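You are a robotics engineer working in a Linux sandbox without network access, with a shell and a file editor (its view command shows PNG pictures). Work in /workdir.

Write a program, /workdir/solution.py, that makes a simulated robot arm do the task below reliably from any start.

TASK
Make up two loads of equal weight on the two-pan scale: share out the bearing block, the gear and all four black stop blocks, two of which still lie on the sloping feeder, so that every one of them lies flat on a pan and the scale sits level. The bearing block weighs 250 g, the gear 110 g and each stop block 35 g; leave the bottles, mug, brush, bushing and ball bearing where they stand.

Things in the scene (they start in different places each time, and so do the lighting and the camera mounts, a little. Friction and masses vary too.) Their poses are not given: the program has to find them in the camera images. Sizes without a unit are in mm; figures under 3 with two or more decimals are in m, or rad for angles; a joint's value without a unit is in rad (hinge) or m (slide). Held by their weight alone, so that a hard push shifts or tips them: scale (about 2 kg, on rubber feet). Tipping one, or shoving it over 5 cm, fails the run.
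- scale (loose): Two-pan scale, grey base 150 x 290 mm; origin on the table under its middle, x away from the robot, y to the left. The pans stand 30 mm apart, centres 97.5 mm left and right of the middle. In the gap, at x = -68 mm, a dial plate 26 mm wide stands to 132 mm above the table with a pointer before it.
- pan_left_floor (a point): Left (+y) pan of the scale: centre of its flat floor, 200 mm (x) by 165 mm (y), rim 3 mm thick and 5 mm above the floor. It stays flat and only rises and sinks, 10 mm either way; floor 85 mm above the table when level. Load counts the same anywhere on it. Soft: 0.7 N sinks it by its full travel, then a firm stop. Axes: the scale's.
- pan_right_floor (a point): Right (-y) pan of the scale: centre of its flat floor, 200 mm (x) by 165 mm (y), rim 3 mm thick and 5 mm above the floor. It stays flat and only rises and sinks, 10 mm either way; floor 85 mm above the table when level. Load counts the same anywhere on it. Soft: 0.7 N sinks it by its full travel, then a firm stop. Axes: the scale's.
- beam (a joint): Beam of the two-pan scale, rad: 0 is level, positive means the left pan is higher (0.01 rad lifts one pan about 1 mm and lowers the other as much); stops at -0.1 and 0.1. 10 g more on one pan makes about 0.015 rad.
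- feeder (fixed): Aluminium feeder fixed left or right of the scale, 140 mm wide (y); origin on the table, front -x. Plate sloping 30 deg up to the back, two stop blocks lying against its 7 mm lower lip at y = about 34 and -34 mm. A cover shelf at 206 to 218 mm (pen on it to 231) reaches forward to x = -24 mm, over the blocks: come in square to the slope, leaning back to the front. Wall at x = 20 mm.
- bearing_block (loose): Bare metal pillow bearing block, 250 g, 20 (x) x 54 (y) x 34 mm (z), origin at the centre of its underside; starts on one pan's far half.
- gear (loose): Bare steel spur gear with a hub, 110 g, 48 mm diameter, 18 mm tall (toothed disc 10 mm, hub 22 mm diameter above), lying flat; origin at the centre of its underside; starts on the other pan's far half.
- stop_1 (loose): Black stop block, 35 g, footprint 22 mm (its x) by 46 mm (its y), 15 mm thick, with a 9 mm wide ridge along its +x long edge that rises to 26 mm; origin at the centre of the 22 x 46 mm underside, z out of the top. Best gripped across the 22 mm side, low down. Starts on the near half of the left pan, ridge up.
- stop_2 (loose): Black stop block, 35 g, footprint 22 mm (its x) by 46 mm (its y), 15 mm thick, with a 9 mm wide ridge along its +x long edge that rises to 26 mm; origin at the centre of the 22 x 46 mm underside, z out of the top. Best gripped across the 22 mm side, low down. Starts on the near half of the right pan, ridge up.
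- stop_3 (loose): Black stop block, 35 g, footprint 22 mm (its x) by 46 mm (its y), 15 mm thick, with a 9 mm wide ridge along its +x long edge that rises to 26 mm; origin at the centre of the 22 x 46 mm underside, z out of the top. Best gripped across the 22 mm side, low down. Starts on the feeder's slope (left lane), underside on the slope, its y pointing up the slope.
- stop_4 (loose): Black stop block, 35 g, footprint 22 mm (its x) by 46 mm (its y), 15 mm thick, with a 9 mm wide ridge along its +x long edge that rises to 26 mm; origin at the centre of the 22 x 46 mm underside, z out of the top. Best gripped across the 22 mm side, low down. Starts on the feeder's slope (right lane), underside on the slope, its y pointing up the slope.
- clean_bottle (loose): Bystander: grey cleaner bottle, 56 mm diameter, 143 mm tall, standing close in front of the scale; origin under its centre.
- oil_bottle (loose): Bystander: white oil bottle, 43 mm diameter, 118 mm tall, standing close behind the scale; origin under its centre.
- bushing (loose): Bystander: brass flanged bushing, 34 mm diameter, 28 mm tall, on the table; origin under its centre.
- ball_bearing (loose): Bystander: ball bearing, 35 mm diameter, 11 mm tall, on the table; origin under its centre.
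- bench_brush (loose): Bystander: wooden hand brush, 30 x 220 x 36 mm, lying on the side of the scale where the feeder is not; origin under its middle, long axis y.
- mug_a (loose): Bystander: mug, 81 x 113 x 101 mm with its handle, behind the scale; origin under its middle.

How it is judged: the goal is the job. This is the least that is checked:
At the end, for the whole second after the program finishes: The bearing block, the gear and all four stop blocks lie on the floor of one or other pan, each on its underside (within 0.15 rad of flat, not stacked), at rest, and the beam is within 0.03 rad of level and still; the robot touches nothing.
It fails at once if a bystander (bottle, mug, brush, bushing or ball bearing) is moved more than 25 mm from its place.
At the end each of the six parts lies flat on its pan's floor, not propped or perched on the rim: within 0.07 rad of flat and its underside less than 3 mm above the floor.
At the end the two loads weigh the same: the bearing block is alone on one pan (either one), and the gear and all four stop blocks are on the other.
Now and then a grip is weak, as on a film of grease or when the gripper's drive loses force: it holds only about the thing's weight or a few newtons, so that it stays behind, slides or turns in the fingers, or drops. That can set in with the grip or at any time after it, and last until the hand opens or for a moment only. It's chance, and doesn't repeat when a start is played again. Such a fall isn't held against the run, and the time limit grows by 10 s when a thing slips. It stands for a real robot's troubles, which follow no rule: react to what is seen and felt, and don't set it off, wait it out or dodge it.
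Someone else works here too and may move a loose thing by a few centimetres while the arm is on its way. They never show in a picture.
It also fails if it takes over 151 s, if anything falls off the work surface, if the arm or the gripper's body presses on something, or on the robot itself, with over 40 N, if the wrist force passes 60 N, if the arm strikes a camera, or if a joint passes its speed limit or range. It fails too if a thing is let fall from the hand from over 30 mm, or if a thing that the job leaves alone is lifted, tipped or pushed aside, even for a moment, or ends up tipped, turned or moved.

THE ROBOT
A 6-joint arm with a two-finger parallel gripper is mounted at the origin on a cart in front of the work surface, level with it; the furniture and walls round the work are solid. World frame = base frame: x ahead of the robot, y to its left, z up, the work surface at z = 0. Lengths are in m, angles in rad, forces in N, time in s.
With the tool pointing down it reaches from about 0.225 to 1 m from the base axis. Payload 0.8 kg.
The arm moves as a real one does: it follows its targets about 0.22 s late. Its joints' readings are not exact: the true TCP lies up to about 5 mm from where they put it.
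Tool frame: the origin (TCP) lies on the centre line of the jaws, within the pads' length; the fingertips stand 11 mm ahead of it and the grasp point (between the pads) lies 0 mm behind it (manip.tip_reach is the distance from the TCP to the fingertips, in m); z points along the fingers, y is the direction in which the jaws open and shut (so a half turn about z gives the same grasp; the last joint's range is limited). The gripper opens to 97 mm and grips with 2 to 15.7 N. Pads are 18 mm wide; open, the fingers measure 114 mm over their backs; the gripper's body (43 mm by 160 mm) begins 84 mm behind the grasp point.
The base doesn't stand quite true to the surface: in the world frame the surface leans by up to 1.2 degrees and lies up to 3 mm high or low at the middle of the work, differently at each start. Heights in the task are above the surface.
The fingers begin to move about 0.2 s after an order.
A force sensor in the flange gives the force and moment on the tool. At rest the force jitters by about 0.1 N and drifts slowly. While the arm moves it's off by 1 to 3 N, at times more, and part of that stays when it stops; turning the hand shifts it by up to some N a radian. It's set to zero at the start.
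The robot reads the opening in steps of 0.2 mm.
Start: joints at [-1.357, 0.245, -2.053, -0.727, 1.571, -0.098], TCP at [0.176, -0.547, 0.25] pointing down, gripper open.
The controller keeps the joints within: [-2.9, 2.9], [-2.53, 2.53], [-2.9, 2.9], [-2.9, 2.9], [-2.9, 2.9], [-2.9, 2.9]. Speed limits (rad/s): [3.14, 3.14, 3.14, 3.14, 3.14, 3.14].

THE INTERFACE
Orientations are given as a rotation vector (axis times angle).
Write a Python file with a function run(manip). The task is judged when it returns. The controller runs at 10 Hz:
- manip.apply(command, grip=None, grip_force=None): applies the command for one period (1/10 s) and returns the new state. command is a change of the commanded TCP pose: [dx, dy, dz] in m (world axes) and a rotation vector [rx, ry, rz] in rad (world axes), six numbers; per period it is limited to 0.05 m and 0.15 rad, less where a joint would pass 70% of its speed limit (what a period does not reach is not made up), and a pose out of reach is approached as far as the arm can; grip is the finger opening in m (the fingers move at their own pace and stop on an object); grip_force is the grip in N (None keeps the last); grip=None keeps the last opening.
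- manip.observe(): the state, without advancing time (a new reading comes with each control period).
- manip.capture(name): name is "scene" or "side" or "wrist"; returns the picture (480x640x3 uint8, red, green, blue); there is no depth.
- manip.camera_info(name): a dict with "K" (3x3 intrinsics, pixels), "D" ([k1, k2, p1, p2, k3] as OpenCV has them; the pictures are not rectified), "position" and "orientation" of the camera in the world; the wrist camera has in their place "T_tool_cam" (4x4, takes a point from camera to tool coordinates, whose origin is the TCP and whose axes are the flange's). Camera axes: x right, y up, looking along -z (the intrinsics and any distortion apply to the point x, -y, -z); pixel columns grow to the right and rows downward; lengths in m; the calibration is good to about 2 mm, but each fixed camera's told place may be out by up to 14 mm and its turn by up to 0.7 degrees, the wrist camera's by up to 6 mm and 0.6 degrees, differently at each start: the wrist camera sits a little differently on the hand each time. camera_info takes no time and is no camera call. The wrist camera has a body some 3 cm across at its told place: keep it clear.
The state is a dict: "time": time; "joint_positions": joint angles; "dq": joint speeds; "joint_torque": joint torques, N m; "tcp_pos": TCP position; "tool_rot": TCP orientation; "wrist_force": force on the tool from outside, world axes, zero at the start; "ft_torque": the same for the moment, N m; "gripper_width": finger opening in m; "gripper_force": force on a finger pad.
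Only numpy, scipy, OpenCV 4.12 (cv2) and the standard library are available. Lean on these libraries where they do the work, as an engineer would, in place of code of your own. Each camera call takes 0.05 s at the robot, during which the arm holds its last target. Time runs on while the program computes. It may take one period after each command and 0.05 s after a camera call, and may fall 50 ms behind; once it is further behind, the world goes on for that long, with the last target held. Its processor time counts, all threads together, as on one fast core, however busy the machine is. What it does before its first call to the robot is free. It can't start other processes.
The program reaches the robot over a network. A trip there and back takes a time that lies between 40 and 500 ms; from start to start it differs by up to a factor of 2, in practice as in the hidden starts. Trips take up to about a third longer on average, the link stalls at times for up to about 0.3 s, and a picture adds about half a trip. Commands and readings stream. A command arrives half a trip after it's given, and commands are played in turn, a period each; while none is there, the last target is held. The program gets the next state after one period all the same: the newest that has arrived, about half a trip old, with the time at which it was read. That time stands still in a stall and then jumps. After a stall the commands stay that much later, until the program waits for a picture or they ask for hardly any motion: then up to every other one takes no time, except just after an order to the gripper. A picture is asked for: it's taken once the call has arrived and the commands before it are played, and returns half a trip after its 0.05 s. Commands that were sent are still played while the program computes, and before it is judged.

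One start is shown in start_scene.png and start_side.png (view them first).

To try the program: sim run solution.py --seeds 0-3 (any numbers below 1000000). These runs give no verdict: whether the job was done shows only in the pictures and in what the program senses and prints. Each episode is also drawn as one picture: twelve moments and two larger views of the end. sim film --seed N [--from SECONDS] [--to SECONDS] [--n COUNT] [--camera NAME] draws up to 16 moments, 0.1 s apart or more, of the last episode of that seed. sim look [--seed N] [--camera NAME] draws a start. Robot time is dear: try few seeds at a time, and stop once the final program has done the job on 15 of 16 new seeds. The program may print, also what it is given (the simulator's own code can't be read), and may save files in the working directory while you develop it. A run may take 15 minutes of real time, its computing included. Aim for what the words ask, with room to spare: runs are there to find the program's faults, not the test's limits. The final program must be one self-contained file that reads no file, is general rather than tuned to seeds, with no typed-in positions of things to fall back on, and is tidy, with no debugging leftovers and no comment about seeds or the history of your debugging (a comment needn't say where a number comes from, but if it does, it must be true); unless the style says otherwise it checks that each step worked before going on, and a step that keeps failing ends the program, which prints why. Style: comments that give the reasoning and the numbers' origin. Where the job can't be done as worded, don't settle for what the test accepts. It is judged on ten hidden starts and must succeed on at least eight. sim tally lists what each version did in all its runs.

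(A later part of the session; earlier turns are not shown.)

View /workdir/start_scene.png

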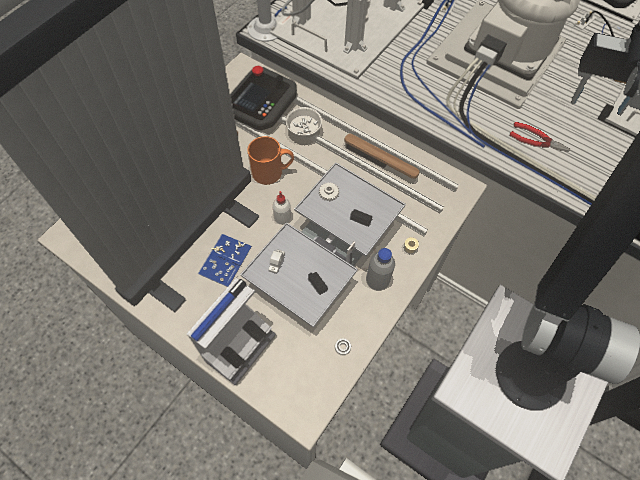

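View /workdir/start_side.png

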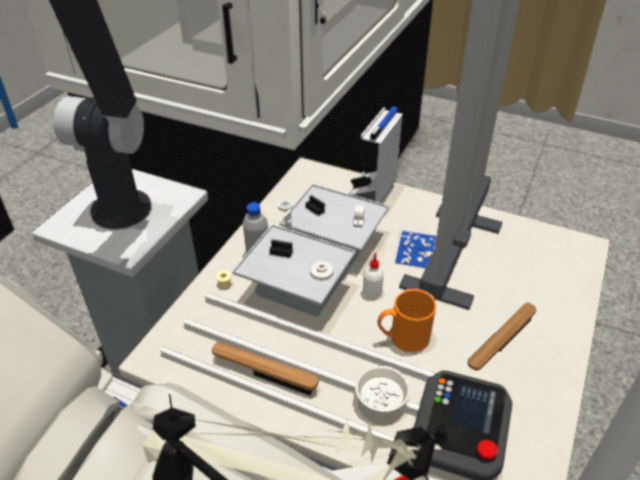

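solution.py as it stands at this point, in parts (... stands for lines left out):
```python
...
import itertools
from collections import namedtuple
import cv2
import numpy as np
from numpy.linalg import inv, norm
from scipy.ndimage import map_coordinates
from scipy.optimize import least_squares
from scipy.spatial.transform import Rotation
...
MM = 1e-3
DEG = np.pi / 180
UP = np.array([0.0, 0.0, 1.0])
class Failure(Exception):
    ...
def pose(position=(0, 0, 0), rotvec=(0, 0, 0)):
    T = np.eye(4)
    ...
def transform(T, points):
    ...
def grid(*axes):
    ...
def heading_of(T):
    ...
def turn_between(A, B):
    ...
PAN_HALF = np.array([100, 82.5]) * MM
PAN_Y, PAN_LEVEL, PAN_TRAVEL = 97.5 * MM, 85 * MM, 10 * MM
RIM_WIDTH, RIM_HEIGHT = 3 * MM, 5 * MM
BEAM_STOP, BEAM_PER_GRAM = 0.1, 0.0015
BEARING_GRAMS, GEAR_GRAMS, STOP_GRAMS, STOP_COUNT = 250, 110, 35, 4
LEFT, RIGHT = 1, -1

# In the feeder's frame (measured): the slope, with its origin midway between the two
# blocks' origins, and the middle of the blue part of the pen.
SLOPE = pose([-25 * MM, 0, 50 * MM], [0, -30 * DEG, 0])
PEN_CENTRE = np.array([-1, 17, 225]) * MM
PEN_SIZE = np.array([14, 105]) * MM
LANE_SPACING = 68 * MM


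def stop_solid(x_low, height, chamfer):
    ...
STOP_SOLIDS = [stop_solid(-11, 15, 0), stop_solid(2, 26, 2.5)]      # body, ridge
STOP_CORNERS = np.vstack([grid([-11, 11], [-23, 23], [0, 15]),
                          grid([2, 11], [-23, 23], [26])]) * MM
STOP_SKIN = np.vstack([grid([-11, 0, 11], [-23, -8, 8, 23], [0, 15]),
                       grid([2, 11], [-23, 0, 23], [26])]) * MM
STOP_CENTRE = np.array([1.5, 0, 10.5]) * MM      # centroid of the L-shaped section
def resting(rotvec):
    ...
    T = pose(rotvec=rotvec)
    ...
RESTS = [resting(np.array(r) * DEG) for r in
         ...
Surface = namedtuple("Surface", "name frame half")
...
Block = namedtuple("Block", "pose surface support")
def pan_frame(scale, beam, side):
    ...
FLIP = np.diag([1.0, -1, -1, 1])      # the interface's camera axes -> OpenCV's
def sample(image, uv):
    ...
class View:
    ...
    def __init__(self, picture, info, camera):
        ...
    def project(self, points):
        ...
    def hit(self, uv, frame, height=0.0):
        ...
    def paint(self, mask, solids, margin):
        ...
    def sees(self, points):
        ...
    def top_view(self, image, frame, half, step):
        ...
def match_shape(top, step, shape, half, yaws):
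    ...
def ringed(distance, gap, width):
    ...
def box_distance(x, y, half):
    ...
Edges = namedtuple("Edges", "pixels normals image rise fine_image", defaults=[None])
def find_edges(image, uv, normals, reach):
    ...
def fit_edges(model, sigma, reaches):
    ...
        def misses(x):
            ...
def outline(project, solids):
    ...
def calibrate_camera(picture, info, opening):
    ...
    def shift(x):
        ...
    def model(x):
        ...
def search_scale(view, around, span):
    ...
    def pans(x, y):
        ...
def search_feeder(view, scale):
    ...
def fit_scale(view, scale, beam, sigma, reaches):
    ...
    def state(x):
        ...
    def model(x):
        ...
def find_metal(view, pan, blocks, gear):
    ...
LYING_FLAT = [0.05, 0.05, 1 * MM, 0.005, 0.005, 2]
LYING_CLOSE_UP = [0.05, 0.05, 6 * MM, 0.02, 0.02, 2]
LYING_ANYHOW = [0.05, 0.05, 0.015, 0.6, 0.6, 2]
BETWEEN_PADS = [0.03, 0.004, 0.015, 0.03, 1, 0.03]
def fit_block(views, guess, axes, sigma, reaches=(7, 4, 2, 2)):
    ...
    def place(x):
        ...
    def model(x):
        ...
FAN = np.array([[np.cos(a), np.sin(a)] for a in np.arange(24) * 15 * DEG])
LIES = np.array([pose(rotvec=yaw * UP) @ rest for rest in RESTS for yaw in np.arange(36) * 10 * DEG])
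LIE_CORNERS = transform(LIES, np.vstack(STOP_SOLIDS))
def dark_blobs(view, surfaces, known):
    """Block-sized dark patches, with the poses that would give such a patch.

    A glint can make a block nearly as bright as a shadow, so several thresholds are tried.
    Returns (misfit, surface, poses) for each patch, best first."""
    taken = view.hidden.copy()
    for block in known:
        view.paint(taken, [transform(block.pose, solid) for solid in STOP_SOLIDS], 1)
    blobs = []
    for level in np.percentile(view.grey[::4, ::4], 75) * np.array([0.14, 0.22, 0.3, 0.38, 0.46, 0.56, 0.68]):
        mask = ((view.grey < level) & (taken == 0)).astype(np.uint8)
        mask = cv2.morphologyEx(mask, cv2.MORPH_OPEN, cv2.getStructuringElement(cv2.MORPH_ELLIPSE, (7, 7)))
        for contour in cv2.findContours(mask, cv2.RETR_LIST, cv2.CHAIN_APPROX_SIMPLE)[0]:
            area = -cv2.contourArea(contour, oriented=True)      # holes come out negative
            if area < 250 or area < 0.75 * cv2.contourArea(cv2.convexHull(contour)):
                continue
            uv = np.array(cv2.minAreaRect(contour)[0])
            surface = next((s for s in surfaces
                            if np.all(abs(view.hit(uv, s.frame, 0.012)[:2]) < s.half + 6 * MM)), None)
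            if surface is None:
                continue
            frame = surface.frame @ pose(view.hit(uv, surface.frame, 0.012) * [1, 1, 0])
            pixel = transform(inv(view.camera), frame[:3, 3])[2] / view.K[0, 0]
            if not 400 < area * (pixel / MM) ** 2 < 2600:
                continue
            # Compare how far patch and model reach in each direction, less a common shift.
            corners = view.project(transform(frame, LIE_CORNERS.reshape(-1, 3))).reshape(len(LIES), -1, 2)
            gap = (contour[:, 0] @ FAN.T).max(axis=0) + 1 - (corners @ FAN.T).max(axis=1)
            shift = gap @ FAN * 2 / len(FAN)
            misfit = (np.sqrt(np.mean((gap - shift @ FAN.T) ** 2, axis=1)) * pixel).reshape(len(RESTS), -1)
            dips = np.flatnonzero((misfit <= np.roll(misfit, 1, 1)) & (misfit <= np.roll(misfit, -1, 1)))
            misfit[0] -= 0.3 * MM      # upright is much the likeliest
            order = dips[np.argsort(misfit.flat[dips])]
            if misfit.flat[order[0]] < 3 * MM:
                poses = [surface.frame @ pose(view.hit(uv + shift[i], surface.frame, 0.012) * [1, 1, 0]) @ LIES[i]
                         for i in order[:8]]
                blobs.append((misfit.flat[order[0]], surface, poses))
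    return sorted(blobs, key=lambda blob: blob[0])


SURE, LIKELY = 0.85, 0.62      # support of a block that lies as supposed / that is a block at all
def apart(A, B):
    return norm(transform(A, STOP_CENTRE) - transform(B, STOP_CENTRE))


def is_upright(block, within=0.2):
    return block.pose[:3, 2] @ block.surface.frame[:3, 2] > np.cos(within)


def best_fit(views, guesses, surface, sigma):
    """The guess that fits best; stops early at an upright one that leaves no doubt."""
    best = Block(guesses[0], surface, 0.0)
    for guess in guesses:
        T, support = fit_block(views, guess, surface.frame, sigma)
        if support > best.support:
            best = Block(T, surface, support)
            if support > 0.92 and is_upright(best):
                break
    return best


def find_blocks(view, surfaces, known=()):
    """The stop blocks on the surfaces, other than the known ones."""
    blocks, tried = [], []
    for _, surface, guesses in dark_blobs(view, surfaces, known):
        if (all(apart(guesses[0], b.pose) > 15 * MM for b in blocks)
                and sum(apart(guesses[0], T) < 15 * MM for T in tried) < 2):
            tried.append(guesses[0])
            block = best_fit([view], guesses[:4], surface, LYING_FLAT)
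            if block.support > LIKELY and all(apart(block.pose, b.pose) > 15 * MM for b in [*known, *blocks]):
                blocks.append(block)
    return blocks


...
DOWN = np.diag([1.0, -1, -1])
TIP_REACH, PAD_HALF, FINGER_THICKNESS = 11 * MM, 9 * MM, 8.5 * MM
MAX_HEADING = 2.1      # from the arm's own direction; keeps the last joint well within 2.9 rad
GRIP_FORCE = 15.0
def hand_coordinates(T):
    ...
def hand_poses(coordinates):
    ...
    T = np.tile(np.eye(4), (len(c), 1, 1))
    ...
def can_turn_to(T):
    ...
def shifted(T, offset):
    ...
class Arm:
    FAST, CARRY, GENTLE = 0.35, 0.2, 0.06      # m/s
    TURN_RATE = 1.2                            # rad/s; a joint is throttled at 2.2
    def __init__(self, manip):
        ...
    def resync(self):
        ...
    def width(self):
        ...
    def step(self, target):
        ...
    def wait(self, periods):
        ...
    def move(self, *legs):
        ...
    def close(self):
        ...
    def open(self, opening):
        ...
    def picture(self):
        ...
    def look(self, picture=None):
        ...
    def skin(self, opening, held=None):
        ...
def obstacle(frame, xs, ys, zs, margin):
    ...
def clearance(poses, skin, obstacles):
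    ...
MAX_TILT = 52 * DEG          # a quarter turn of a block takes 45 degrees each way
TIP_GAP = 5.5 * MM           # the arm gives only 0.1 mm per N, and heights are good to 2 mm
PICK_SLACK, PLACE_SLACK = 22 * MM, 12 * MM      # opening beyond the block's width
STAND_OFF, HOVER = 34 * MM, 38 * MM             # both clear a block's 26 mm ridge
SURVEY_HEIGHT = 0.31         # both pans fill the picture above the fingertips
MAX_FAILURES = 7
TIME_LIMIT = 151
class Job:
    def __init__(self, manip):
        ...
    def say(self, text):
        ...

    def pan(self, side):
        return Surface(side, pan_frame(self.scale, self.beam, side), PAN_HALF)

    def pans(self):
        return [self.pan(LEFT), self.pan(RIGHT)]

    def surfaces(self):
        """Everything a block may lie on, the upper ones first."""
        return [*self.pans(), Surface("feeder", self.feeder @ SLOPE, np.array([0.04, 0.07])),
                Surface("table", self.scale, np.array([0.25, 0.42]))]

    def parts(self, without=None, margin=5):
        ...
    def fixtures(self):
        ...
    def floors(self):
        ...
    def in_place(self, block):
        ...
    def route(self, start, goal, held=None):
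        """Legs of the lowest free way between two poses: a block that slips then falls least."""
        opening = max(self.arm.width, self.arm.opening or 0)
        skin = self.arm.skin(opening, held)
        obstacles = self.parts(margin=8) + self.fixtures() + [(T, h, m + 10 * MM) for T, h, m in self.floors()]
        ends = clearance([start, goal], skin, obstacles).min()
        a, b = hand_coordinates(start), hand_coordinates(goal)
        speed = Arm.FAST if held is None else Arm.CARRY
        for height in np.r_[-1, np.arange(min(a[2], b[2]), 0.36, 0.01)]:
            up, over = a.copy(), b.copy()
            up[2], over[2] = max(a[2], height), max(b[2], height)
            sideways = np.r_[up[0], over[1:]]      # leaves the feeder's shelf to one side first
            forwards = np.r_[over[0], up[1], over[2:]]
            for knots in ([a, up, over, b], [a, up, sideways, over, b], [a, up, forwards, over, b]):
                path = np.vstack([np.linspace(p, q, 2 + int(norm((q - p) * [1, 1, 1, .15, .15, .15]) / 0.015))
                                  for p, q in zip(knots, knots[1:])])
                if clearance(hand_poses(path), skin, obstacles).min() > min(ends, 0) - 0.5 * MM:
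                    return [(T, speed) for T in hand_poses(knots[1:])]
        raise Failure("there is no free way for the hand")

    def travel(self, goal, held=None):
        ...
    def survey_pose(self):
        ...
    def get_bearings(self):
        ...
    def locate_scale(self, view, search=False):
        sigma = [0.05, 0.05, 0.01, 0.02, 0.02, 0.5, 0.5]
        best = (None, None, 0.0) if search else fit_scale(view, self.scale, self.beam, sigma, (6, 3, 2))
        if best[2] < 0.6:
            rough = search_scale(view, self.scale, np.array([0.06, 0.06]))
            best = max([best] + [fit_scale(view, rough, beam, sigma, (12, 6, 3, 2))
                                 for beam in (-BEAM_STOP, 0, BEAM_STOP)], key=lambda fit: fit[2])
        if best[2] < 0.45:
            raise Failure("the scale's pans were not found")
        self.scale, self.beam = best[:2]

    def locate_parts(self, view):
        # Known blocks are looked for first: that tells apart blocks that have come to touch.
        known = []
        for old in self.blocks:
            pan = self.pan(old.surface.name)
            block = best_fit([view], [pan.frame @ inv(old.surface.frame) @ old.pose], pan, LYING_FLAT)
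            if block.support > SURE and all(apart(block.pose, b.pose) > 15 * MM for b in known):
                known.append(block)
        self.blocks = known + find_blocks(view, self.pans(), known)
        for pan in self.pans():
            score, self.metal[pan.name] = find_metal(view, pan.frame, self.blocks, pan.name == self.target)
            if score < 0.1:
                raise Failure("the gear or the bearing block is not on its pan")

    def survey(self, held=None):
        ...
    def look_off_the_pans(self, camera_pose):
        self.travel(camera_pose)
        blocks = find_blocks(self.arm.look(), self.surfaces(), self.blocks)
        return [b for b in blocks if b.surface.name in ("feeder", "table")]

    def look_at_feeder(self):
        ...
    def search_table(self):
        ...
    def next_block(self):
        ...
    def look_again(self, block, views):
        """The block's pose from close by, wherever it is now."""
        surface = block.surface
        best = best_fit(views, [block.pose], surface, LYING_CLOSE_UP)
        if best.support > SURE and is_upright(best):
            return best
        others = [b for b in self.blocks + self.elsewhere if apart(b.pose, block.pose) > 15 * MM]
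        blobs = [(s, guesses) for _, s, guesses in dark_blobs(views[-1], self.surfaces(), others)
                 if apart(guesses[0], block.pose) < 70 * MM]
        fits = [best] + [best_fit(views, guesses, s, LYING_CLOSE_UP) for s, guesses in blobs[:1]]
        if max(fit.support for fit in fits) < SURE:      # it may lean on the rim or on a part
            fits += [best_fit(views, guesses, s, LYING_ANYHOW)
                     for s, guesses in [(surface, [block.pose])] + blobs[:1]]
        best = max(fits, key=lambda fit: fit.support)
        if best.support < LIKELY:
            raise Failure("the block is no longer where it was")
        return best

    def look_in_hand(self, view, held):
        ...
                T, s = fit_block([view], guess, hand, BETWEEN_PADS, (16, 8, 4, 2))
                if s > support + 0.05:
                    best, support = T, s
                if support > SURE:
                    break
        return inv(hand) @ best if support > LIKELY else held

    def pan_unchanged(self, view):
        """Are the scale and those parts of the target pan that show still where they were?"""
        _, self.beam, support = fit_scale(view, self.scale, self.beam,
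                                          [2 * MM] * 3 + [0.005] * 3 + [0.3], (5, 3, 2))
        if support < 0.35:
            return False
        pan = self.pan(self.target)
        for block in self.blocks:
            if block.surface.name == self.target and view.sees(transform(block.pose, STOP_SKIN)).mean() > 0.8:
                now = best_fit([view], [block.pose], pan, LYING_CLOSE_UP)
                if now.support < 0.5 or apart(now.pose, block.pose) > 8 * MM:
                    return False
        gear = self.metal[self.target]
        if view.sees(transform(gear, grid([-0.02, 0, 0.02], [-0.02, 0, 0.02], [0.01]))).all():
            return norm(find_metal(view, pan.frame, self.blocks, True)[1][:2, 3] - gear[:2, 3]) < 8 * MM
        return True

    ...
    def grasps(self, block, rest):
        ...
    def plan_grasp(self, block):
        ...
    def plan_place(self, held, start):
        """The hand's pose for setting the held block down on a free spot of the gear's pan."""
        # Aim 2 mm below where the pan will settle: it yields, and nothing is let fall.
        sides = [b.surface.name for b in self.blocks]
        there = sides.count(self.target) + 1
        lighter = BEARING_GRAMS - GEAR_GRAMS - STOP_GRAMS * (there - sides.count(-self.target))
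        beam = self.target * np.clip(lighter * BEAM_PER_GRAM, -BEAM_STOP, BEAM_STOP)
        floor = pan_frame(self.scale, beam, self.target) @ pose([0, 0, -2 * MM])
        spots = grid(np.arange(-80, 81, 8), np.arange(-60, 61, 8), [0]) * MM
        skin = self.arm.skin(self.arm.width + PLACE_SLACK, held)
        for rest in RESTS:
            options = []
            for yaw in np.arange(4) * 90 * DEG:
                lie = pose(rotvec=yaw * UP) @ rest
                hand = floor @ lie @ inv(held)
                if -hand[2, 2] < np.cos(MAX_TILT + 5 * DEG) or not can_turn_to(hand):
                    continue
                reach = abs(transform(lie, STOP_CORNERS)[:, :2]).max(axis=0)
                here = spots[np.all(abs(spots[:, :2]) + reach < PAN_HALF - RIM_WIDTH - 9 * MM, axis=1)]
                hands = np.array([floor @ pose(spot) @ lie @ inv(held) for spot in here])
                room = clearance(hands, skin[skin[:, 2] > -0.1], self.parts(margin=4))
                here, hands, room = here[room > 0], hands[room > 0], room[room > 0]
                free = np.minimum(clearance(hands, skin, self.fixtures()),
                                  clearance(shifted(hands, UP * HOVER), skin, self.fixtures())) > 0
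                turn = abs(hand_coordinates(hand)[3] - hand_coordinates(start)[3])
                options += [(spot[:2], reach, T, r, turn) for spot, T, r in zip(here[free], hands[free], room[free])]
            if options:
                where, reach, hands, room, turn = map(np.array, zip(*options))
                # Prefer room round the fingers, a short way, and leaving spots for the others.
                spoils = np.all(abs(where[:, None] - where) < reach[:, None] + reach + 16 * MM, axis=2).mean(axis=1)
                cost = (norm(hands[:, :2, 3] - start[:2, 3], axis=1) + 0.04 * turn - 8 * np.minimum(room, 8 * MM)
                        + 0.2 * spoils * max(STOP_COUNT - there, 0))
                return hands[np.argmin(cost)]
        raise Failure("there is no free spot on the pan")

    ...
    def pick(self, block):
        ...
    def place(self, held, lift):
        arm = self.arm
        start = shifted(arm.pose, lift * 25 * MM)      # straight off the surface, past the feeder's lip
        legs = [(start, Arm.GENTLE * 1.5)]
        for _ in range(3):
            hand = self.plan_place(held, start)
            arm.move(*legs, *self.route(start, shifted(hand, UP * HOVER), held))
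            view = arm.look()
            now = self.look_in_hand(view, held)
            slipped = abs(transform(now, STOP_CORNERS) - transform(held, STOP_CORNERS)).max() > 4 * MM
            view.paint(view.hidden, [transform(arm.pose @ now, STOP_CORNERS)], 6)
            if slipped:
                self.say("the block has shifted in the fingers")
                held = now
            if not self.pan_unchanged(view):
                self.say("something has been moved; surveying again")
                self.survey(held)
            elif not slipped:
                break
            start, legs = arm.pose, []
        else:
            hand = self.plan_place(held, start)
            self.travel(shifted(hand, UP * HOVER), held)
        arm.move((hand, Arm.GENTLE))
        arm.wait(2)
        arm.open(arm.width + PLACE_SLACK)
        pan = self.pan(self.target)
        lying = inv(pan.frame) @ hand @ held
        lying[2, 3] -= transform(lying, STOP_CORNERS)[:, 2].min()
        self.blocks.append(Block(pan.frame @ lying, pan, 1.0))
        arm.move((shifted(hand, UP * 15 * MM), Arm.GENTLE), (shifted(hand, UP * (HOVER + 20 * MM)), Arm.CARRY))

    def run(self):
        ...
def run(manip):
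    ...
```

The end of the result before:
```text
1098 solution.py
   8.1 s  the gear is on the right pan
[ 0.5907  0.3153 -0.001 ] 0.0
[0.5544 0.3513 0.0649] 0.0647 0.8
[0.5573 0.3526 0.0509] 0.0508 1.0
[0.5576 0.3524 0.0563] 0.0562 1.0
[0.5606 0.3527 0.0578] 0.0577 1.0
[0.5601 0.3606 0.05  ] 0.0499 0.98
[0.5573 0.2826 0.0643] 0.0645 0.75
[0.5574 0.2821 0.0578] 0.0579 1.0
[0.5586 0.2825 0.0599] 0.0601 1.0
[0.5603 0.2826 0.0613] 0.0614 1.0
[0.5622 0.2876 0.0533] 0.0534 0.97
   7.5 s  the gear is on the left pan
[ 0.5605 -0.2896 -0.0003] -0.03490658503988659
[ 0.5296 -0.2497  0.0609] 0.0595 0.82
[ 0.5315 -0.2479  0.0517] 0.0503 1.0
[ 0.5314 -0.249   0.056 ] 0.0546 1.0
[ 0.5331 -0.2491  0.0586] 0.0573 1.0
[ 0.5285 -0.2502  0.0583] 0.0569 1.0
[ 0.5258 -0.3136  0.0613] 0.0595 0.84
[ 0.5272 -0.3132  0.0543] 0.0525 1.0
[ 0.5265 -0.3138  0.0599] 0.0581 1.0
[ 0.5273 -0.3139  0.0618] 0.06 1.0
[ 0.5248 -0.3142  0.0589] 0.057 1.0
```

```bash
cd /workdir; python3 - <<'E'
s=open('solution.py').read()
def rep(a,b,n=1):
    global s
    assert s.count(a)==n,(a,s.count(a)); s=s.replace(a,b)
rep("[-25 * MM, 0, 50 * MM]","[-29 * MM, 0, 60 * MM]")
rep("def find_blocks(view, surfaces, known=()):","def find_blocks(view, surfaces, known, sigma):")
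rep("guesses[:4], surface, LYING_FLAT)","guesses[:4], surface, sigma)")
rep("find_blocks(view, self.pans(), known)","find_blocks(view, self.pans(), known, LYING_FLAT)")
rep("self.surfaces(), self.blocks)","self.surfaces(), self.blocks, LYING_CLOSE_UP)")
rep("misfit[0] -= 0.3 * MM ","misfit[0] -= 0.6 * MM ")
rep('''    """The guess that fits best; stops early at an upright one that leaves no doubt."""
    best = Block(guesses[0], surface, 0.0)
    for guess in guesses:
        T, support = fit_block(views, guess, surface.frame, sigma)
        if support > best.support:
            best = Block(T, surface, support)
            if support > 0.92 and is_upright(best):
                break
    return best
''','''    """The guess that fits best; stops early at an upright one that leaves no doubt."""
    fits = []
    for guess in guesses:
        T, support = fit_block(views, guess, surface.frame, sigma)
        fits.append(Block(T, surface, support))
        if support > 0.95 and is_upright(fits[-1]):
            break
    return max(fits, key=merit)
''')
rep('''def best_fit(''','''def merit(block):
    """Upright wins a close contest: only a fall leaves a block any other way."""
    return block.support + 0.06 * is_upright(block)


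def best_fit(''')
rep("best = max(fits, key=lambda fit: fit.support)","best = max(fits, key=merit)")
open('solution.py','w').write(s)
E
python3 t6.py; sed -n 20,40p solution.py
```

```text
   8.1 s  the gear is on the right pan
0.29914379119873047
[ 0.0041 -0.0029  0.0036] [ 0.5497  0.0103 -0.001 ] [ 0.0027  0.0115 -0.1194] -0.09114710786745787 feeder [ 0.5907  0.3153 -0.001 ] 0.0
[0.5329 0.1235 0.0755] [ 0.0113 -0.0032  0.9999] 1.0 False
[ 0.4877 -0.1068  0.0934] [ 0.0114 -0.0032  0.9999] 1.0 True
{1: (array([0.6152, 0.0702, 0.0744]), np.float64(0.05517062453535994)), -1: (array([ 0.5996, -0.0866,  0.0923]), np.float64(-0.11937288158641891))}
0.07733607292175293 [ 0.5493  0.01   -0.0009] -0.09229661826092256
0.0929727554321289 feeder [ 0.5874  0.3181 -0.0026] 0.02362467347311436
feeder [0.5593 0.2825 0.0586] [-0.4989 -0.03    0.8662] 1.0
  grasp [ 0.5504  0.2805  0.074   0.0366  0.0377 -0.6972] 0.022 0.022 0.03136706352233887
  place [ 0.5612 -0.0376  0.1096 -0.1202 -0.0167 -0.1613] 0.05727577209472656
  route [array([0.5379, 0.2805, 0.1257]), array([ 0.5612, -0.0376,  0.1476]), array([ 0.5612, -0.0376,  0.1476])] 0.09418368339538574
feeder [0.5576 0.3523 0.0563] [-0.5003 -0.0207  0.8656] 1.0
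  grasp [ 0.5487  0.3505  0.0718  0.0368  0.0281 -0.6976] 0.022 0.022 0.02878546714782715
  place [ 0.5612 -0.0376  0.1096 -0.1202 -0.0165 -0.16  ] 0.057196855545043945
  route [array([0.5362, 0.3505, 0.1134]), array([ 0.5612, -0.0376,  0.1476]), array([ 0.5612, -0.0376,  0.1476])] 0.08125782012939453
1 [0.5326 0.1232 0.0755] [ 0.0124 -0.0041  0.9999] 0.9821428571428571
  grasp [0.5327 0.1246 0.0922 0.0755 0.005  0.0004] 0.022 0.022 0.027365922927856445
  place [ 0.5407 -0.1398  0.1081 -0.12    0.0028  0.0004] 0.05815005302429199
  route [array([0.533 , 0.1245, 0.1172]), array([0.5407, 0.1245, 0.1461]), array([ 0.5407, -0.1398,  0.1461]), array([ 0.5407, -0.1398,  0.1461])] 0.01910543441772461
-1 [ 0.4873 -0.1072  0.0934] [ 0.0124 -0.0039  0.9999] 1.0
  grasp [ 0.4876 -0.1058  0.1101 -0.0931  0.0027 -0.0003] 0.022 0.022 0.027766704559326172
  place [ 0.5963 -0.1465  0.1074 -0.12    0.0028 -0.0002] 0.08705806732177734
  route [array([ 0.488 , -0.1059,  0.1351]), array([ 0.5963, -0.1465,  0.1454]), array([ 0.5963, -0.1465,  0.1454])] 0.0049762725830078125
   7.5 s  the gear is on the left pan
0.2876861095428467
[-0.0002 -0.0001 -0.0027] [ 0.5361  0.0294 -0.0003] [-0.0062  0.0242 -0.0643] 0.09180365764459203 feeder [ 0.5605 -0.2896 -0.0003] -0.03490658503988659
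[ 0.4998 -0.0591  0.0769] [0.0244 0.0055 0.9997] 1.0 False
[0.504  0.1292 0.0942] [0.0244 0.0057 0.9997] 1.0 True
{1: (array([0.6046, 0.1249, 0.0917]), np.float64(-0.0644215823860687)), -1: (array([ 0.584 , -0.0949,  0.0751]), np.float64(2.7280401890673938))}
0.0791313648223877 [ 0.5357  0.0289 -0.0002] 0.09326566249323914
0.044805049896240234 feeder [ 0.5579 -0.2833 -0.002 ] -0.06332419917116579
feeder [ 0.5269 -0.3137  0.0589] [-0.5     0.0189  0.8658] 1.0
  grasp [ 0.5179 -0.3148  0.0744 -0.0497 -0.0285 -0.6976] 0.022 0.022 0.028983116149902344
  place [ 0.6052  0.0709  0.1087 -0.0641 -0.0176 -0.149 ] 0.04918313026428223
  route [array([ 0.5054, -0.3144,  0.166 ]), array([0.5054, 0.0709, 0.166 ]), array([0.6052, 0.0709, 0.166 ]), array([0.6052, 0.0709, 0.1467])] 0.23839068412780762
feeder [ 0.531  -0.2492  0.0571] [-0.5001  0.0161  0.8658] 1.0
  grasp [ 0.522  -0.2504  0.0726 -0.049  -0.0255 -0.6977] 0.022 0.022 0.029971837997436523
  place [ 0.6052  0.0709  0.1087 -0.0641 -0.0176 -0.1491] 0.04933786392211914
  route [array([ 0.5095, -0.25  ,  0.1242]), array([0.5095, 0.0709, 0.1467]), array([0.6052, 0.0709, 0.1467]), array([0.6052, 0.0709, 0.1467])] 0.11055278778076172
-1 [ 0.4994 -0.0595  0.0769] [0.0248 0.0065 0.9997] 1.0
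  grasp [ 0.5004 -0.058   0.0936 -0.4217 -0.0147  0.0066] 0.022 0.022 0.027484655380249023
  place [ 0.4934  0.0781  0.1102 -0.0647 -0.0077  0.0049] 0.04884457588195801
  route [array([ 0.501 , -0.0578,  0.1586]), array([0.4934, 0.0781, 0.1586]), array([0.4934, 0.0781, 0.1482])] 0.06865239143371582
1 [0.5038 0.1288 0.0944] [0.0248 0.0069 0.9997] 1.0
  grasp [ 0.5041  0.1304  0.1111  0.0365 -0.006  -0.0002] 0.022 0.022 0.027202129364013672
  place [ 0.6052  0.0709  0.1075 -0.0647 -0.008  -0.0002] 0.08429241180419922
  route [array([0.5047, 0.1306, 0.1361]), array([0.6052, 0.0709, 0.1455]), array([0.6052, 0.0709, 0.1455])] 0.0048906803131103516
from scipy.ndimage import map_coordinates
from scipy.optimize import least_squares
from scipy.spatial.transform import Rotation

cv2.setNumThreads(1)    # processor time counts for all threads together

MM = 1e-3
DEG = np.pi / 180
UP = np.array([0.0, 0.0, 1.0])


class Failure(Exception):
    """A step did not work; the next round may try again."""


# ---------------------------------------------------------------------------- geometry

def pose(position=(0, 0, 0), rotvec=(0, 0, 0)):
    T = np.eye(4)
    T[:3, :3] = cv2.Rodrigues(np.asarray(rotvec, float))[0]
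    T[:3, 3] = position
```

```bash
cd /workdir; cat > ed.py <<'E'
s=open('solution.py').read()
def rep(a,b,n=1):
    global s
    assert s.count(a)==n,(a,s.count(a)); s=s.replace(a,b)
def save(): open('solution.py','w').write(s)
E
python3 - <<'E'
exec(open('ed.py').read())
rep("        ends = clearance([start, goal], skin, obstacles).min()\n","        at_start, at_goal = clearance([start, goal], skin, obstacles) - 0.5 * MM\n")
rep("""                if clearance(hand_poses(path), skin, obstacles).min() > min(ends, 0) - 0.5 * MM:
""","""                # The ends may lie within the margins; the way must then lead out of them.
                from_start, to_goal = (norm(path[:, :3] - end[:3], axis=1) for end in (a, b))
                needed = np.minimum(0, np.minimum(at_start + 0.1 * from_start, at_goal + 0.1 * to_goal))
                if np.all(clearance(hand_poses(path), skin, obstacles) > needed):
""")
save()
E
cat > go.sh <<'E'
cat solution.py tail.py > dev.py; sim run dev.py --seeds $1
E
sh go.sh 0
```

```text
seed 0: ran (53.38 s, 2.09 s of it while the program computed)
  peaks (forces smoothed over 0.04 s; joint_speed as a share of its limit): {'wrist_N': 4.16, 'joint_speed': 0.5}
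  printed:
       4.2 s  the gear is on the right pan
       4.2 s  1 of 4 stop blocks in place, beam at -0.098 rad
      16.7 s  2 of 4 stop blocks in place, beam at -0.097 rad
      26.9 s  something has been moved; surveying again
      36.4 s  3 of 4 stop blocks in place, beam at -0.048 rad
      51.7 s  4 of 4 stop blocks in place, beam at +0.003 rad
      51.7 s  done
    d/r222964.pkl
seed 0 drawn, picture: /workdir/pics/film_5_0.png
1 run
```

```bash
cd /workdir; cat > sheet.py <<'E'
import sys,pickle,cv2,numpy as np
d=pickle.load(open(sys.argv[1],'rb'));S=d['shots'];a,b=(int(sys.argv[2]),int(sys.argv[3])) if len(sys.argv)>2 else (1,len(S))
ims=[]
w=5 if b-a>12 else 4 if b-a>6 else 3
for i in range(a,min(b,len(S))):
    im=S[i][1][...,::-1].copy();cv2.putText(im,'%d t=%.1f w=%.1f'%(i,S[i][2]['time'],S[i][2]['gripper_width']*1e3),(5,25),0,.8,(0,0,255),2);ims.append(cv2.resize(im,(1920//w,1440//w),interpolation=cv2.INTER_AREA))
while len(ims)%w:ims.append(ims[0]*0)
cv2.imwrite('m.png',np.vstack([np.hstack(ims[i:i+w]) for i in range(0,len(ims),w)]))
E
python3 sheet.py d/r222964.pkl
```

View /workdir/m.png

View /workdir/pics/film_5_0.png

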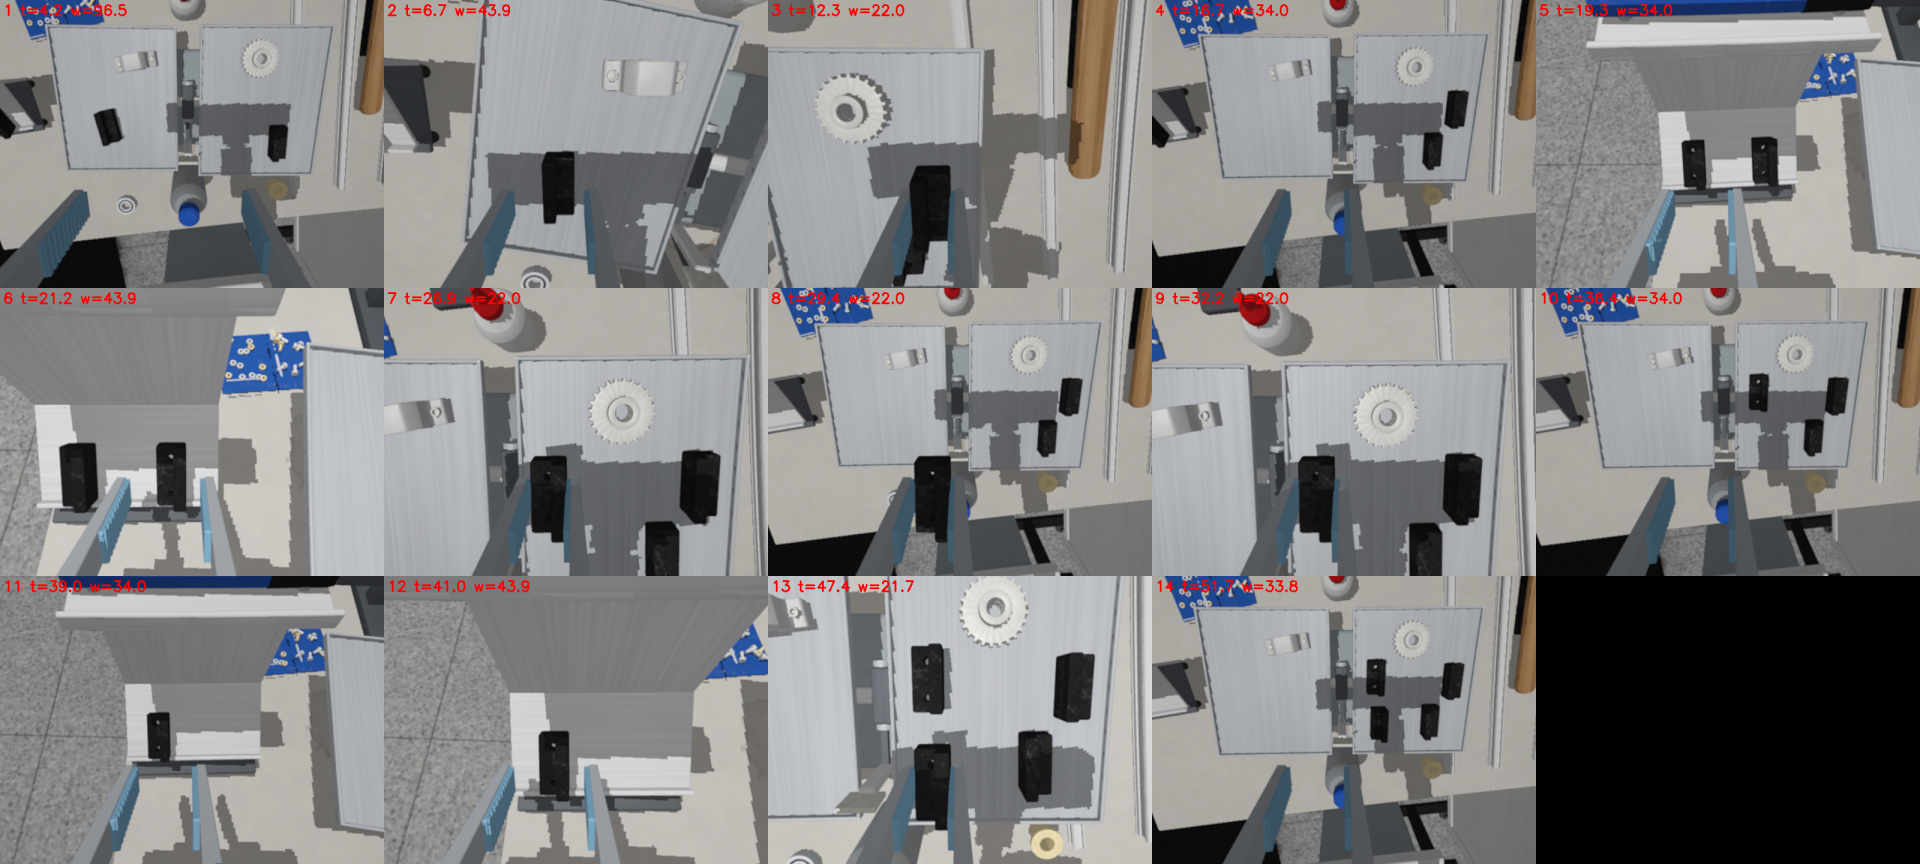

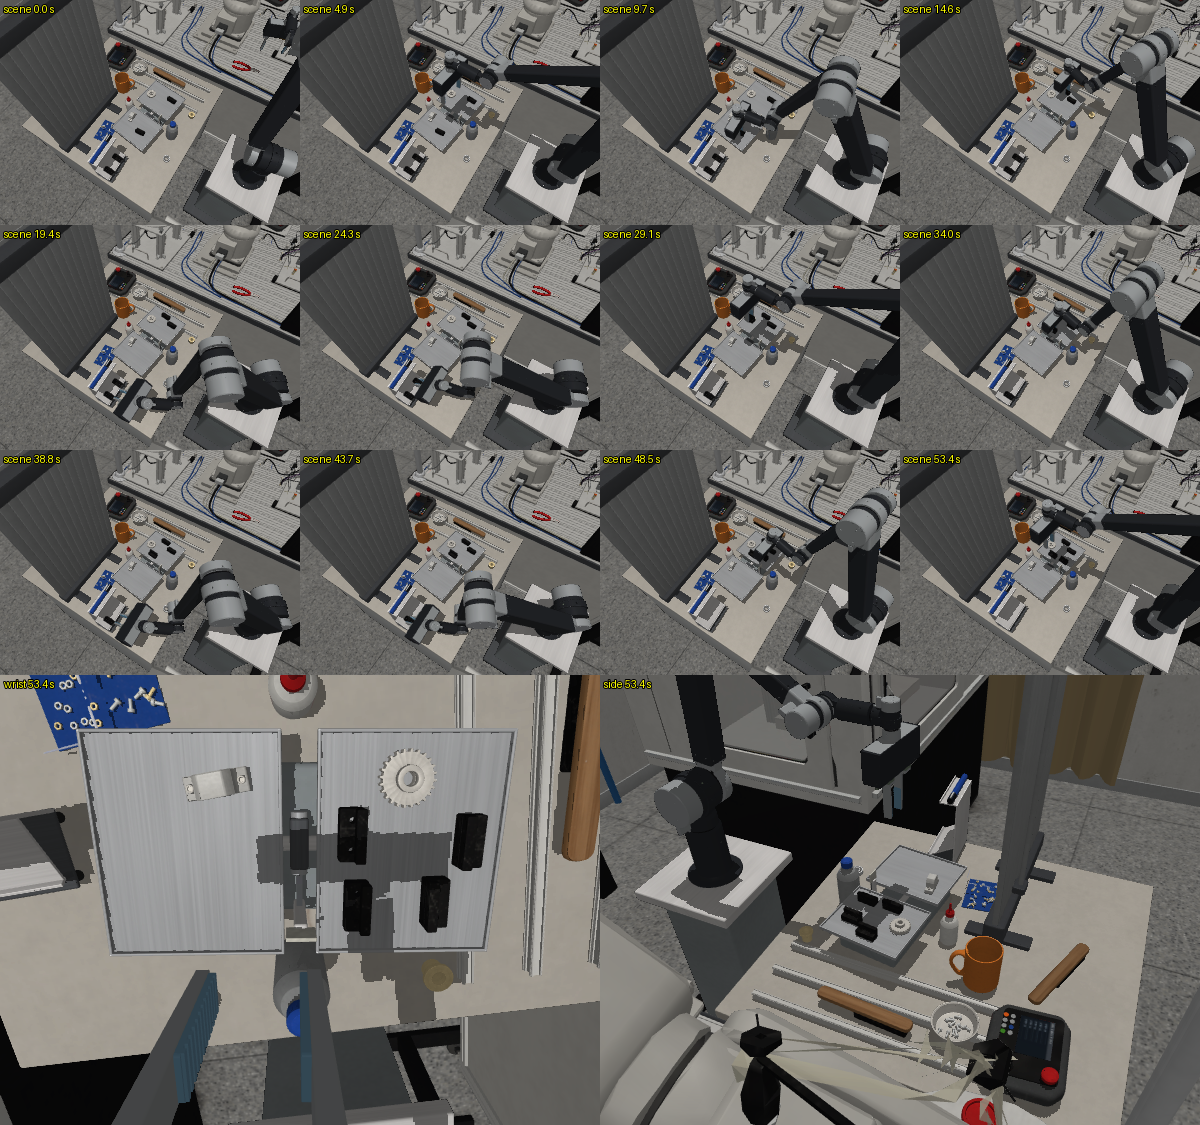

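```bash
cd /workdir; cat > replay.py <<'E'
import pickle,time,sys
import solution as S
from solution import *
np.set_printoptions(precision=4,suppress=True,linewidth=170)
class Fake:
    def __init__(s,d,skip=()): s.d=d;s.k=0;s.st=d['shots'][0][2];s.q=[];s.skip=skip
    def camera_info(s,n): return s.d['info'][n]
    def observe(s): return s.st
    def apply(s,*a,**k):
        if s.q: s.st=s.q.pop(0)
        return s.st
    def capture(s,n):
        while s.k in s.skip: s.k+=1
        if s.k>=len(s.d['shots']): raise SystemExit
        _,im,s.st=s.d['shots'][s.k];print('--- shot',s.k);s.k+=1
        t1=s.d['shots'][s.k][2]['time'] if s.k<len(s.d['shots']) else 1e9
        s.q=[x for x in s.d['log'] if s.st['time']<x['time']<=t1];return im
def desc(r):
    if isinstance(r,Block): return f'B({r.surface.name} {transform(r.pose,STOP_CENTRE)*1e3} up={r.pose[2,:3].round(2)} s={r.support:.2f})'
    if isinstance(r,np.ndarray) and r.shape==(4,4): return f'T({(r[:3,3]*1e3).round(1)} {Rotation.from_matrix(r[:3,:3]).as_rotvec().round(2)})'
    if isinstance(r,(list,tuple)): return '['+', '.join(map(desc,r))+']'
    if isinstance(r,float): return '%.3f'%r
    return str(r)
def trace(o,n):
    f=getattr(o,n)
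    def g(*a,**k):
        r=f(*a,**k);print('   ',n,desc(r));return r
    setattr(o,n,g)
if __name__=='__main__':
    for n in sys.argv[2].split(','):
        if n: trace(Job if hasattr(Job,n) else S,n)
    S.run(Fake(pickle.load(open(sys.argv[1],'rb')),[int(x) for x in sys.argv[3:]]))
E
python3 replay.py d/r222964.pkl fit_scale,fit_block,find_metal,look_in_hand,plan_grasp | head -70
```

```text
--- shot 0
--- shot 1
    fit_scale [T([549.6  13.4  -2. ] [ 0.01  0.02 -0.12]), -0.098, 0.946]
    fit_scale [T([549.6  13.5  -2. ] [ 0.01  0.02 -0.12]), -0.098, 0.946]
    fit_scale [T([549.6  13.4  -2. ] [ 0.01  0.02 -0.12]), -0.098, 0.946]
   4.2 s  the gear is on the right pan
    fit_block [T([ 488.5 -104.9   91.9] [0.02 0.   1.48]), 1.000]
    fit_block [T([532.6 125.9  75.2] [ 0.02 -0.    1.65]), 1.000]
    find_metal [0.502, T([615.1  72.8  73.1] [0.02 0.01 0.06])]
    find_metal [0.654, T([600.4 -82.8  90.6] [ 0.01  0.02 -0.12])]
   4.2 s  1 of 4 stop blocks in place, beam at -0.098 rad
    plan_grasp [T([532.7 127.2  91.8] [-3.12 -0.12  0.  ]), 0.022, 0.022]
--- shot 2
    fit_block [T([532.6 122.4  78.5] [0.01 0.01 1.65]), 1.000]
    plan_grasp [T([532.7 123.9  95.2] [-3.14 -0.12  0.  ]), 0.022, 0.022]
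--- shot 3
    fit_block [T([ 543.  -137.4  128.6] [-0.   -0.01  1.46]), 0.909]
    look_in_hand T([ 1.4  0.2 14.3] [ 2.21 -2.21 -0.01])
    fit_scale [T([550.5  11.2  -1.9] [ 0.01  0.02 -0.12]), -0.125, 0.786]
    find_metal [0.623, T([601.3 -88.9  93.2] [ 0.01  0.02 -0.12])]
--- shot 4
    fit_scale [T([548.7  12.7   0.2] [ 0.02  0.02 -0.12]), -0.097, 0.932]
    fit_block [T([ 487.  -105.6   93.7] [ 0.02 -0.    1.48]), 0.986]
    fit_block [T([ 539.8 -137.6   92.5] [ 0.02 -0.    1.45]), 1.000]
    find_metal [0.490, T([614.4  71.7  75.5] [0.02 0.01 0.06])]
    find_metal [0.646, T([599.1 -83.8  92.6] [ 0.02  0.02 -0.12])]
  16.7 s  2 of 4 stop blocks in place, beam at -0.097 rad
--- shot 5
    fit_block [T([559.2 284.3  59.2] [ 0.43 -0.39 -1.49]), 1.000]
    fit_block [T([557.1 353.8  57.3] [ 0.43 -0.39 -1.49]), 1.000]
    fit_block [T([584.5 222.4   3.1] [ 0.02 -0.    1.49]), 0.506]
    fit_block [T([590.  218.1 -14.9] [-0.    0.02 -1.61]), 0.542]
    fit_block [T([576.5 226.6  29. ] [-2.24  2.2   0.03]), 0.287]
    fit_block [T([585.5 233.6  11.4] [ 1.22  1.23 -1.21]), 0.500]
    plan_grasp [T([550.4 282.2  74.7] [-2.93 -0.06 -1.06]), 0.022, 0.022]
--- shot 6
    fit_block [T([561.1 282.8  61.5] [ 0.43 -0.39 -1.49]), 1.000]
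    plan_grasp [T([552.3 280.6  76.9] [-2.92 -0.06 -1.06]), 0.022, 0.022]
--- shot 7
    fit_block [T([560.3 -36.  126.4] [-0.    0.03 -1.69]), 1.000]
    look_in_hand T([-2.3  0.4 15.9] [2.13 2.13 0.19])
    fit_scale [T([548.7  12.2  -0.4] [ 0.02  0.01 -0.12]), -0.171, 0.410]
    fit_block [T([ 545.6 -135.2   99.5] [ 0.02 -0.    1.5 ]), 0.132]
  26.9 s  something has been moved; surveying again
--- shot 8
    fit_scale [T([548.1  12.8  -0.2] [ 0.02  0.02 -0.12]), -0.100, 0.924]
    fit_block [T([ 486.6 -105.8   93.4] [ 0.03 -0.    1.48]), 1.000]
    fit_block [T([ 539.4 -137.8   92. ] [ 0.03 -0.    1.45]), 0.986]
    fit_block [T([ 526.8 -106.4   93. ] [ 0.03 -0.    1.47]), 0.384]
    fit_block [T([529.3 -95.5 116.1] [-1.16  1.3  -1.26]), 0.321]
    fit_block [T([ 539.5 -106.8  115.8] [0.16 2.14 2.18]), 0.268]
    fit_block [T([551.8 -97.8 115.7] [-1.22 -1.16  1.15]), 0.200]
    find_metal [0.483, T([613.7  71.8  74.8] [0.02 0.01 0.06])]
    find_metal [0.645, T([598.8 -83.8  92.3] [ 0.02  0.02 -0.12])]
--- shot 9
    fit_block [T([560.6 -36.2 127.3] [ 0.01  0.03 -1.69]), 1.000]
    look_in_hand T([-2.3  0.3 15.9] [2.14 2.13 0.19])
    fit_scale [T([549.7  10.9  -1.2] [ 0.02  0.01 -0.12]), -0.099, 1.000]
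    fit_block [T([ 540.9 -139.5   91.9] [-0.    0.03  1.45]), 0.957]
    find_metal [0.567, T([601.4 -87.2  92. ] [ 0.02  0.02 -0.12])]
--- shot 10
    fit_scale [T([547.2  14.3   2.2] [ 0.01  0.02 -0.12]), -0.048, 0.938]
    fit_block [T([ 486.  -104.    91.1] [0.03 0.   1.48]), 1.000]
    fit_block [T([ 539.  -136.    89.6] [0.03 0.   1.45]), 1.000]
    fit_block [T([557.  -33.1  91.2] [-0.    0.03 -1.69]), 0.981]
    find_metal [0.482, T([613.2  73.4  82.1] [0.02 0.02 0.06])]
    find_metal [0.645, T([598.  -83.5  89.5] [ 0.01  0.02 -0.12])]
  36.4 s  3 of 4 stop blocks in place, beam at -0.048 rad
--- shot 11
    fit_block [T([557.3 354.1  58. ] [ 0.43 -0.39 -1.49]), 1.000]
```

```bash
cd /workdir; python3 - <<'E'
exec(open('ed.py').read())
a=s.index("    def pan_unchanged");b=s.index("        pan = self.pan(self.target)\n        for block in self.blocks:")
s=s[:a]+'''    def pan_unchanged(self, view):
        """Are the scale and those parts of the target pan that show still where they were?

        Also refits the scale: from close by, the arm's and the camera's errors of some
        5 mm are those that count for setting the block down."""
        scale, beam, support = fit_scale(view, self.scale, self.beam,
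                                         [0.02] * 3 + [0.01, 0.01, 0.05, 0.005], (16, 8, 4, 2))
        if support < 0.5 or norm(scale[:3, 3] - self.scale[:3, 3]) > 12 * MM:
            return False
        self.set_scale(scale, beam)
'''+s[b:]
rep('''    def surfaces(self):''','''    def set_scale(self, scale, beam):
        """Take a new pose of the scale; what lies on the pans goes along."""
        old = {side: inv(self.pan(side).frame) for side in self.metal}
        self.scale, self.beam = scale, beam
        moved = {side: self.pan(side).frame @ old[side] for side in old}
        self.metal = {side: moved[side] @ T for side, T in self.metal.items()}
        self.blocks = [Block(moved[b.surface.name] @ b.pose, self.pan(b.surface.name), b.support)
                       for b in self.blocks]

    def settled_beam(self, added=0):
        """The beam's angle under the present loads and `added` more blocks by the gear."""
        sides = [b.surface.name for b in self.blocks]
        surplus = sides.count(self.target) + added - sides.count(-self.target)
        lighter = BEARING_GRAMS - GEAR_GRAMS - STOP_GRAMS * surplus
        return self.target * np.clip(lighter * BEAM_PER_GRAM, -BEAM_STOP, BEAM_STOP)

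    def surfaces(self):''')
rep("        self.scale, self.beam = best[:2]","        self.set_scale(*best[:2])")
rep('''            pan = self.pan(old.surface.name)
            block = best_fit([view], [pan.frame @ inv(old.surface.frame) @ old.pose], pan, LYING_FLAT)
''','''            block = best_fit([view], [old.pose], old.surface, LYING_FLAT)
''')
a=s.index("        sides = [b.surface.name for b in self.blocks]\n        there");b=s.index("        spots = grid(")
s=s[:a]+'''        floor = pan_frame(self.scale, self.settled_beam(added=1), self.target) @ pose([0, 0, -2 * MM])
        to_come = max(STOP_COUNT - 1 - sum(b.surface.name == self.target for b in self.blocks), 0)
'''+s[b:]
rep("+ 0.2 * spoils * max(STOP_COUNT - there, 0))","+ 0.2 * spoils * to_come)")
rep('''        legs = [(start, Arm.GENTLE * 1.5)]
''','''        legs = [(start, Arm.GENTLE * 1.5)]
        self.set_scale(self.scale, self.settled_beam())
''')
rep('''            if not self.pan_unchanged(view):
''','''            on_scale = inv(self.scale) @ hand
            if not self.pan_unchanged(view):
''')
rep('''            elif not slipped:
                break
''','''            elif not slipped:
                hand = self.scale @ on_scale
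                break
''')
rep("        arm.move((hand, Arm.GENTLE))\n","        arm.move((shifted(hand, UP * 30 * MM), Arm.GENTLE), (hand, Arm.GENTLE))\n")
save()
E
python3 replay.py d/r222964.pkl fit_scale,pan_unchanged,look_in_hand 8 9| grep -v "^---"; sh go.sh 1-4
```

```text
    fit_scale [T([549.6  13.4  -2. ] [ 0.01  0.02 -0.12]), -0.098, 0.946]
    fit_scale [T([549.6  13.5  -2. ] [ 0.01  0.02 -0.12]), -0.098, 0.946]
    fit_scale [T([549.6  13.4  -2. ] [ 0.01  0.02 -0.12]), -0.098, 0.946]
   4.2 s  the gear is on the right pan
   4.2 s  1 of 4 stop blocks in place, beam at -0.098 rad
    look_in_hand T([ 1.4  0.2 14.3] [ 2.21 -2.21 -0.01])
    fit_scale [T([550.8  11.2   0.3] [ 0.01  0.02 -0.12]), -0.100, 0.855]
    pan_unchanged True
    fit_scale [T([548.7  12.7   0.2] [ 0.02  0.02 -0.12]), -0.097, 0.932]
  16.7 s  2 of 4 stop blocks in place, beam at -0.097 rad
    look_in_hand T([-2.3  0.4 15.9] [2.13 2.13 0.19])
    fit_scale [T([552.4   8.5   1.7] [ 0.02  0.01 -0.12]), -0.100, 1.000]
    pan_unchanged True
    fit_scale [T([549.8  16.8   1.6] [ 0.04  0.   -0.12]), -0.112, 0.655]
  36.4 s  3 of 4 stop blocks in place, beam at -0.112 rad
    look_in_hand T([-2.4  0.5 15.7] [2.12 2.1  0.22])
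    fit_scale [T([549.9  11.8   0.8] [ 0.03  0.01 -0.12]), -0.052, 0.977]
    pan_unchanged True
    fit_scale [T([550.4  13.6   2.4] [ 0.02  0.01 -0.12]), 0.002, 0.926]
  51.7 s  4 of 4 stop blocks in place, beam at +0.002 rad
  51.7 s  done
seed 1: ran (54.85 s, 2.02 s of it while the program computed)
  peaks (forces smoothed over 0.04 s; joint_speed as a share of its limit): {'wrist_N': 1.23, 'joint_speed': 0.6}
  printed:
       4.1 s  the gear is on the left pan
       4.1 s  1 of 4 stop blocks in place, beam at +0.097 rad
      15.1 s  2 of 4 stop blocks in place, beam at +0.097 rad
      22.7 s  the block slipped out of the fingers
      24.7 s  2 of 4 stop blocks in place, beam at +0.098 rad
      38.6 s  3 of 4 stop blocks in place, beam at +0.057 rad
      53.2 s  4 of 4 stop blocks in place, beam at +0.006 rad
      53.2 s  done
    d/r261106.pkl
seed 2: ran (46.07 s, 2.29 s of it while the program computed)
  peaks (forces smoothed over 0.04 s; joint_speed as a share of its limit): {'wrist_N': 3.57, 'joint_speed': 0.46}
  printed:
       3.8 s  the gear is on the right pan
       3.8 s  1 of 4 stop blocks in place, beam at -0.098 rad
       3.8 s  there is no free way for the hand
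       6.0 s  1 of 4 stop blocks in place, beam at -0.101 rad
      15.9 s  2 of 4 stop blocks in place, beam at -0.088 rad
      29.8 s  3 of 4 stop blocks in place, beam at -0.039 rad
      44.5 s  4 of 4 stop blocks in place, beam at +0.011 rad
      44.5 s  done
    d/r211291.pkl
seed 3: ran (79.99 s, 3.16 s of it while the program computed)
  peaks (forces smoothed over 0.04 s; joint_speed as a share of its limit): {'wrist_N': 4.29, 'joint_speed': 0.56}
  printed:
       4.2 s  the gear is on the left pan
       4.2 s  1 of 4 stop blocks in place, beam at +0.094 rad
      13.8 s  the block has shifted in the fingers
      15.5 s  something has been moved; surveying again
      25.7 s  2 of 4 stop blocks in place, beam at +0.092 rad
      40.0 s  3 of 4 stop blocks in place, beam at +0.060 rad
      45.4 s  the block is no longer where it was
      47.8 s  3 of 4 stop blocks in place, beam at +0.057 rad
      53.2 s  the block is no longer where it was
      55.8 s  3 of 4 stop blocks in place, beam at +0.059 rad
      61.2 s  the block is no longer where it was
      63.6 s  3 of 4 stop blocks in place, beam at +0.058 rad
      78.2 s  4 of 4 stop blocks in place, beam at +0.005 rad
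      78.2 s  done
    d/r204723.pkl
seed 4: ran (44.94 s, 1.65 s of it while the program computed)
  peaks (forces smoothed over 0.04 s; joint_speed as a share of its limit): {'wrist_N': 2.53, 'joint_speed': 0.52}
  printed:
       3.9 s  the gear is on the left pan
       3.9 s  1 of 4 stop blocks in place, beam at +0.101 rad
      14.9 s  2 of 4 stop blocks in place, beam at +0.096 rad
      28.4 s  3 of 4 stop blocks in place, beam at +0.052 rad
      43.3 s  4 of 4 stop blocks in place, beam at +0.003 rad
      43.3 s  done
    d/r246894.pkl
seed 1 drawn, picture: /workdir/pics/film_9_1.png
seed 2 drawn, picture: /workdir/pics/film_9_2.png
seed 3 drawn, picture: /workdir/pics/film_9_3.png
seed 4 drawn, picture: /workdir/pics/film_9_4.png
4 run
```

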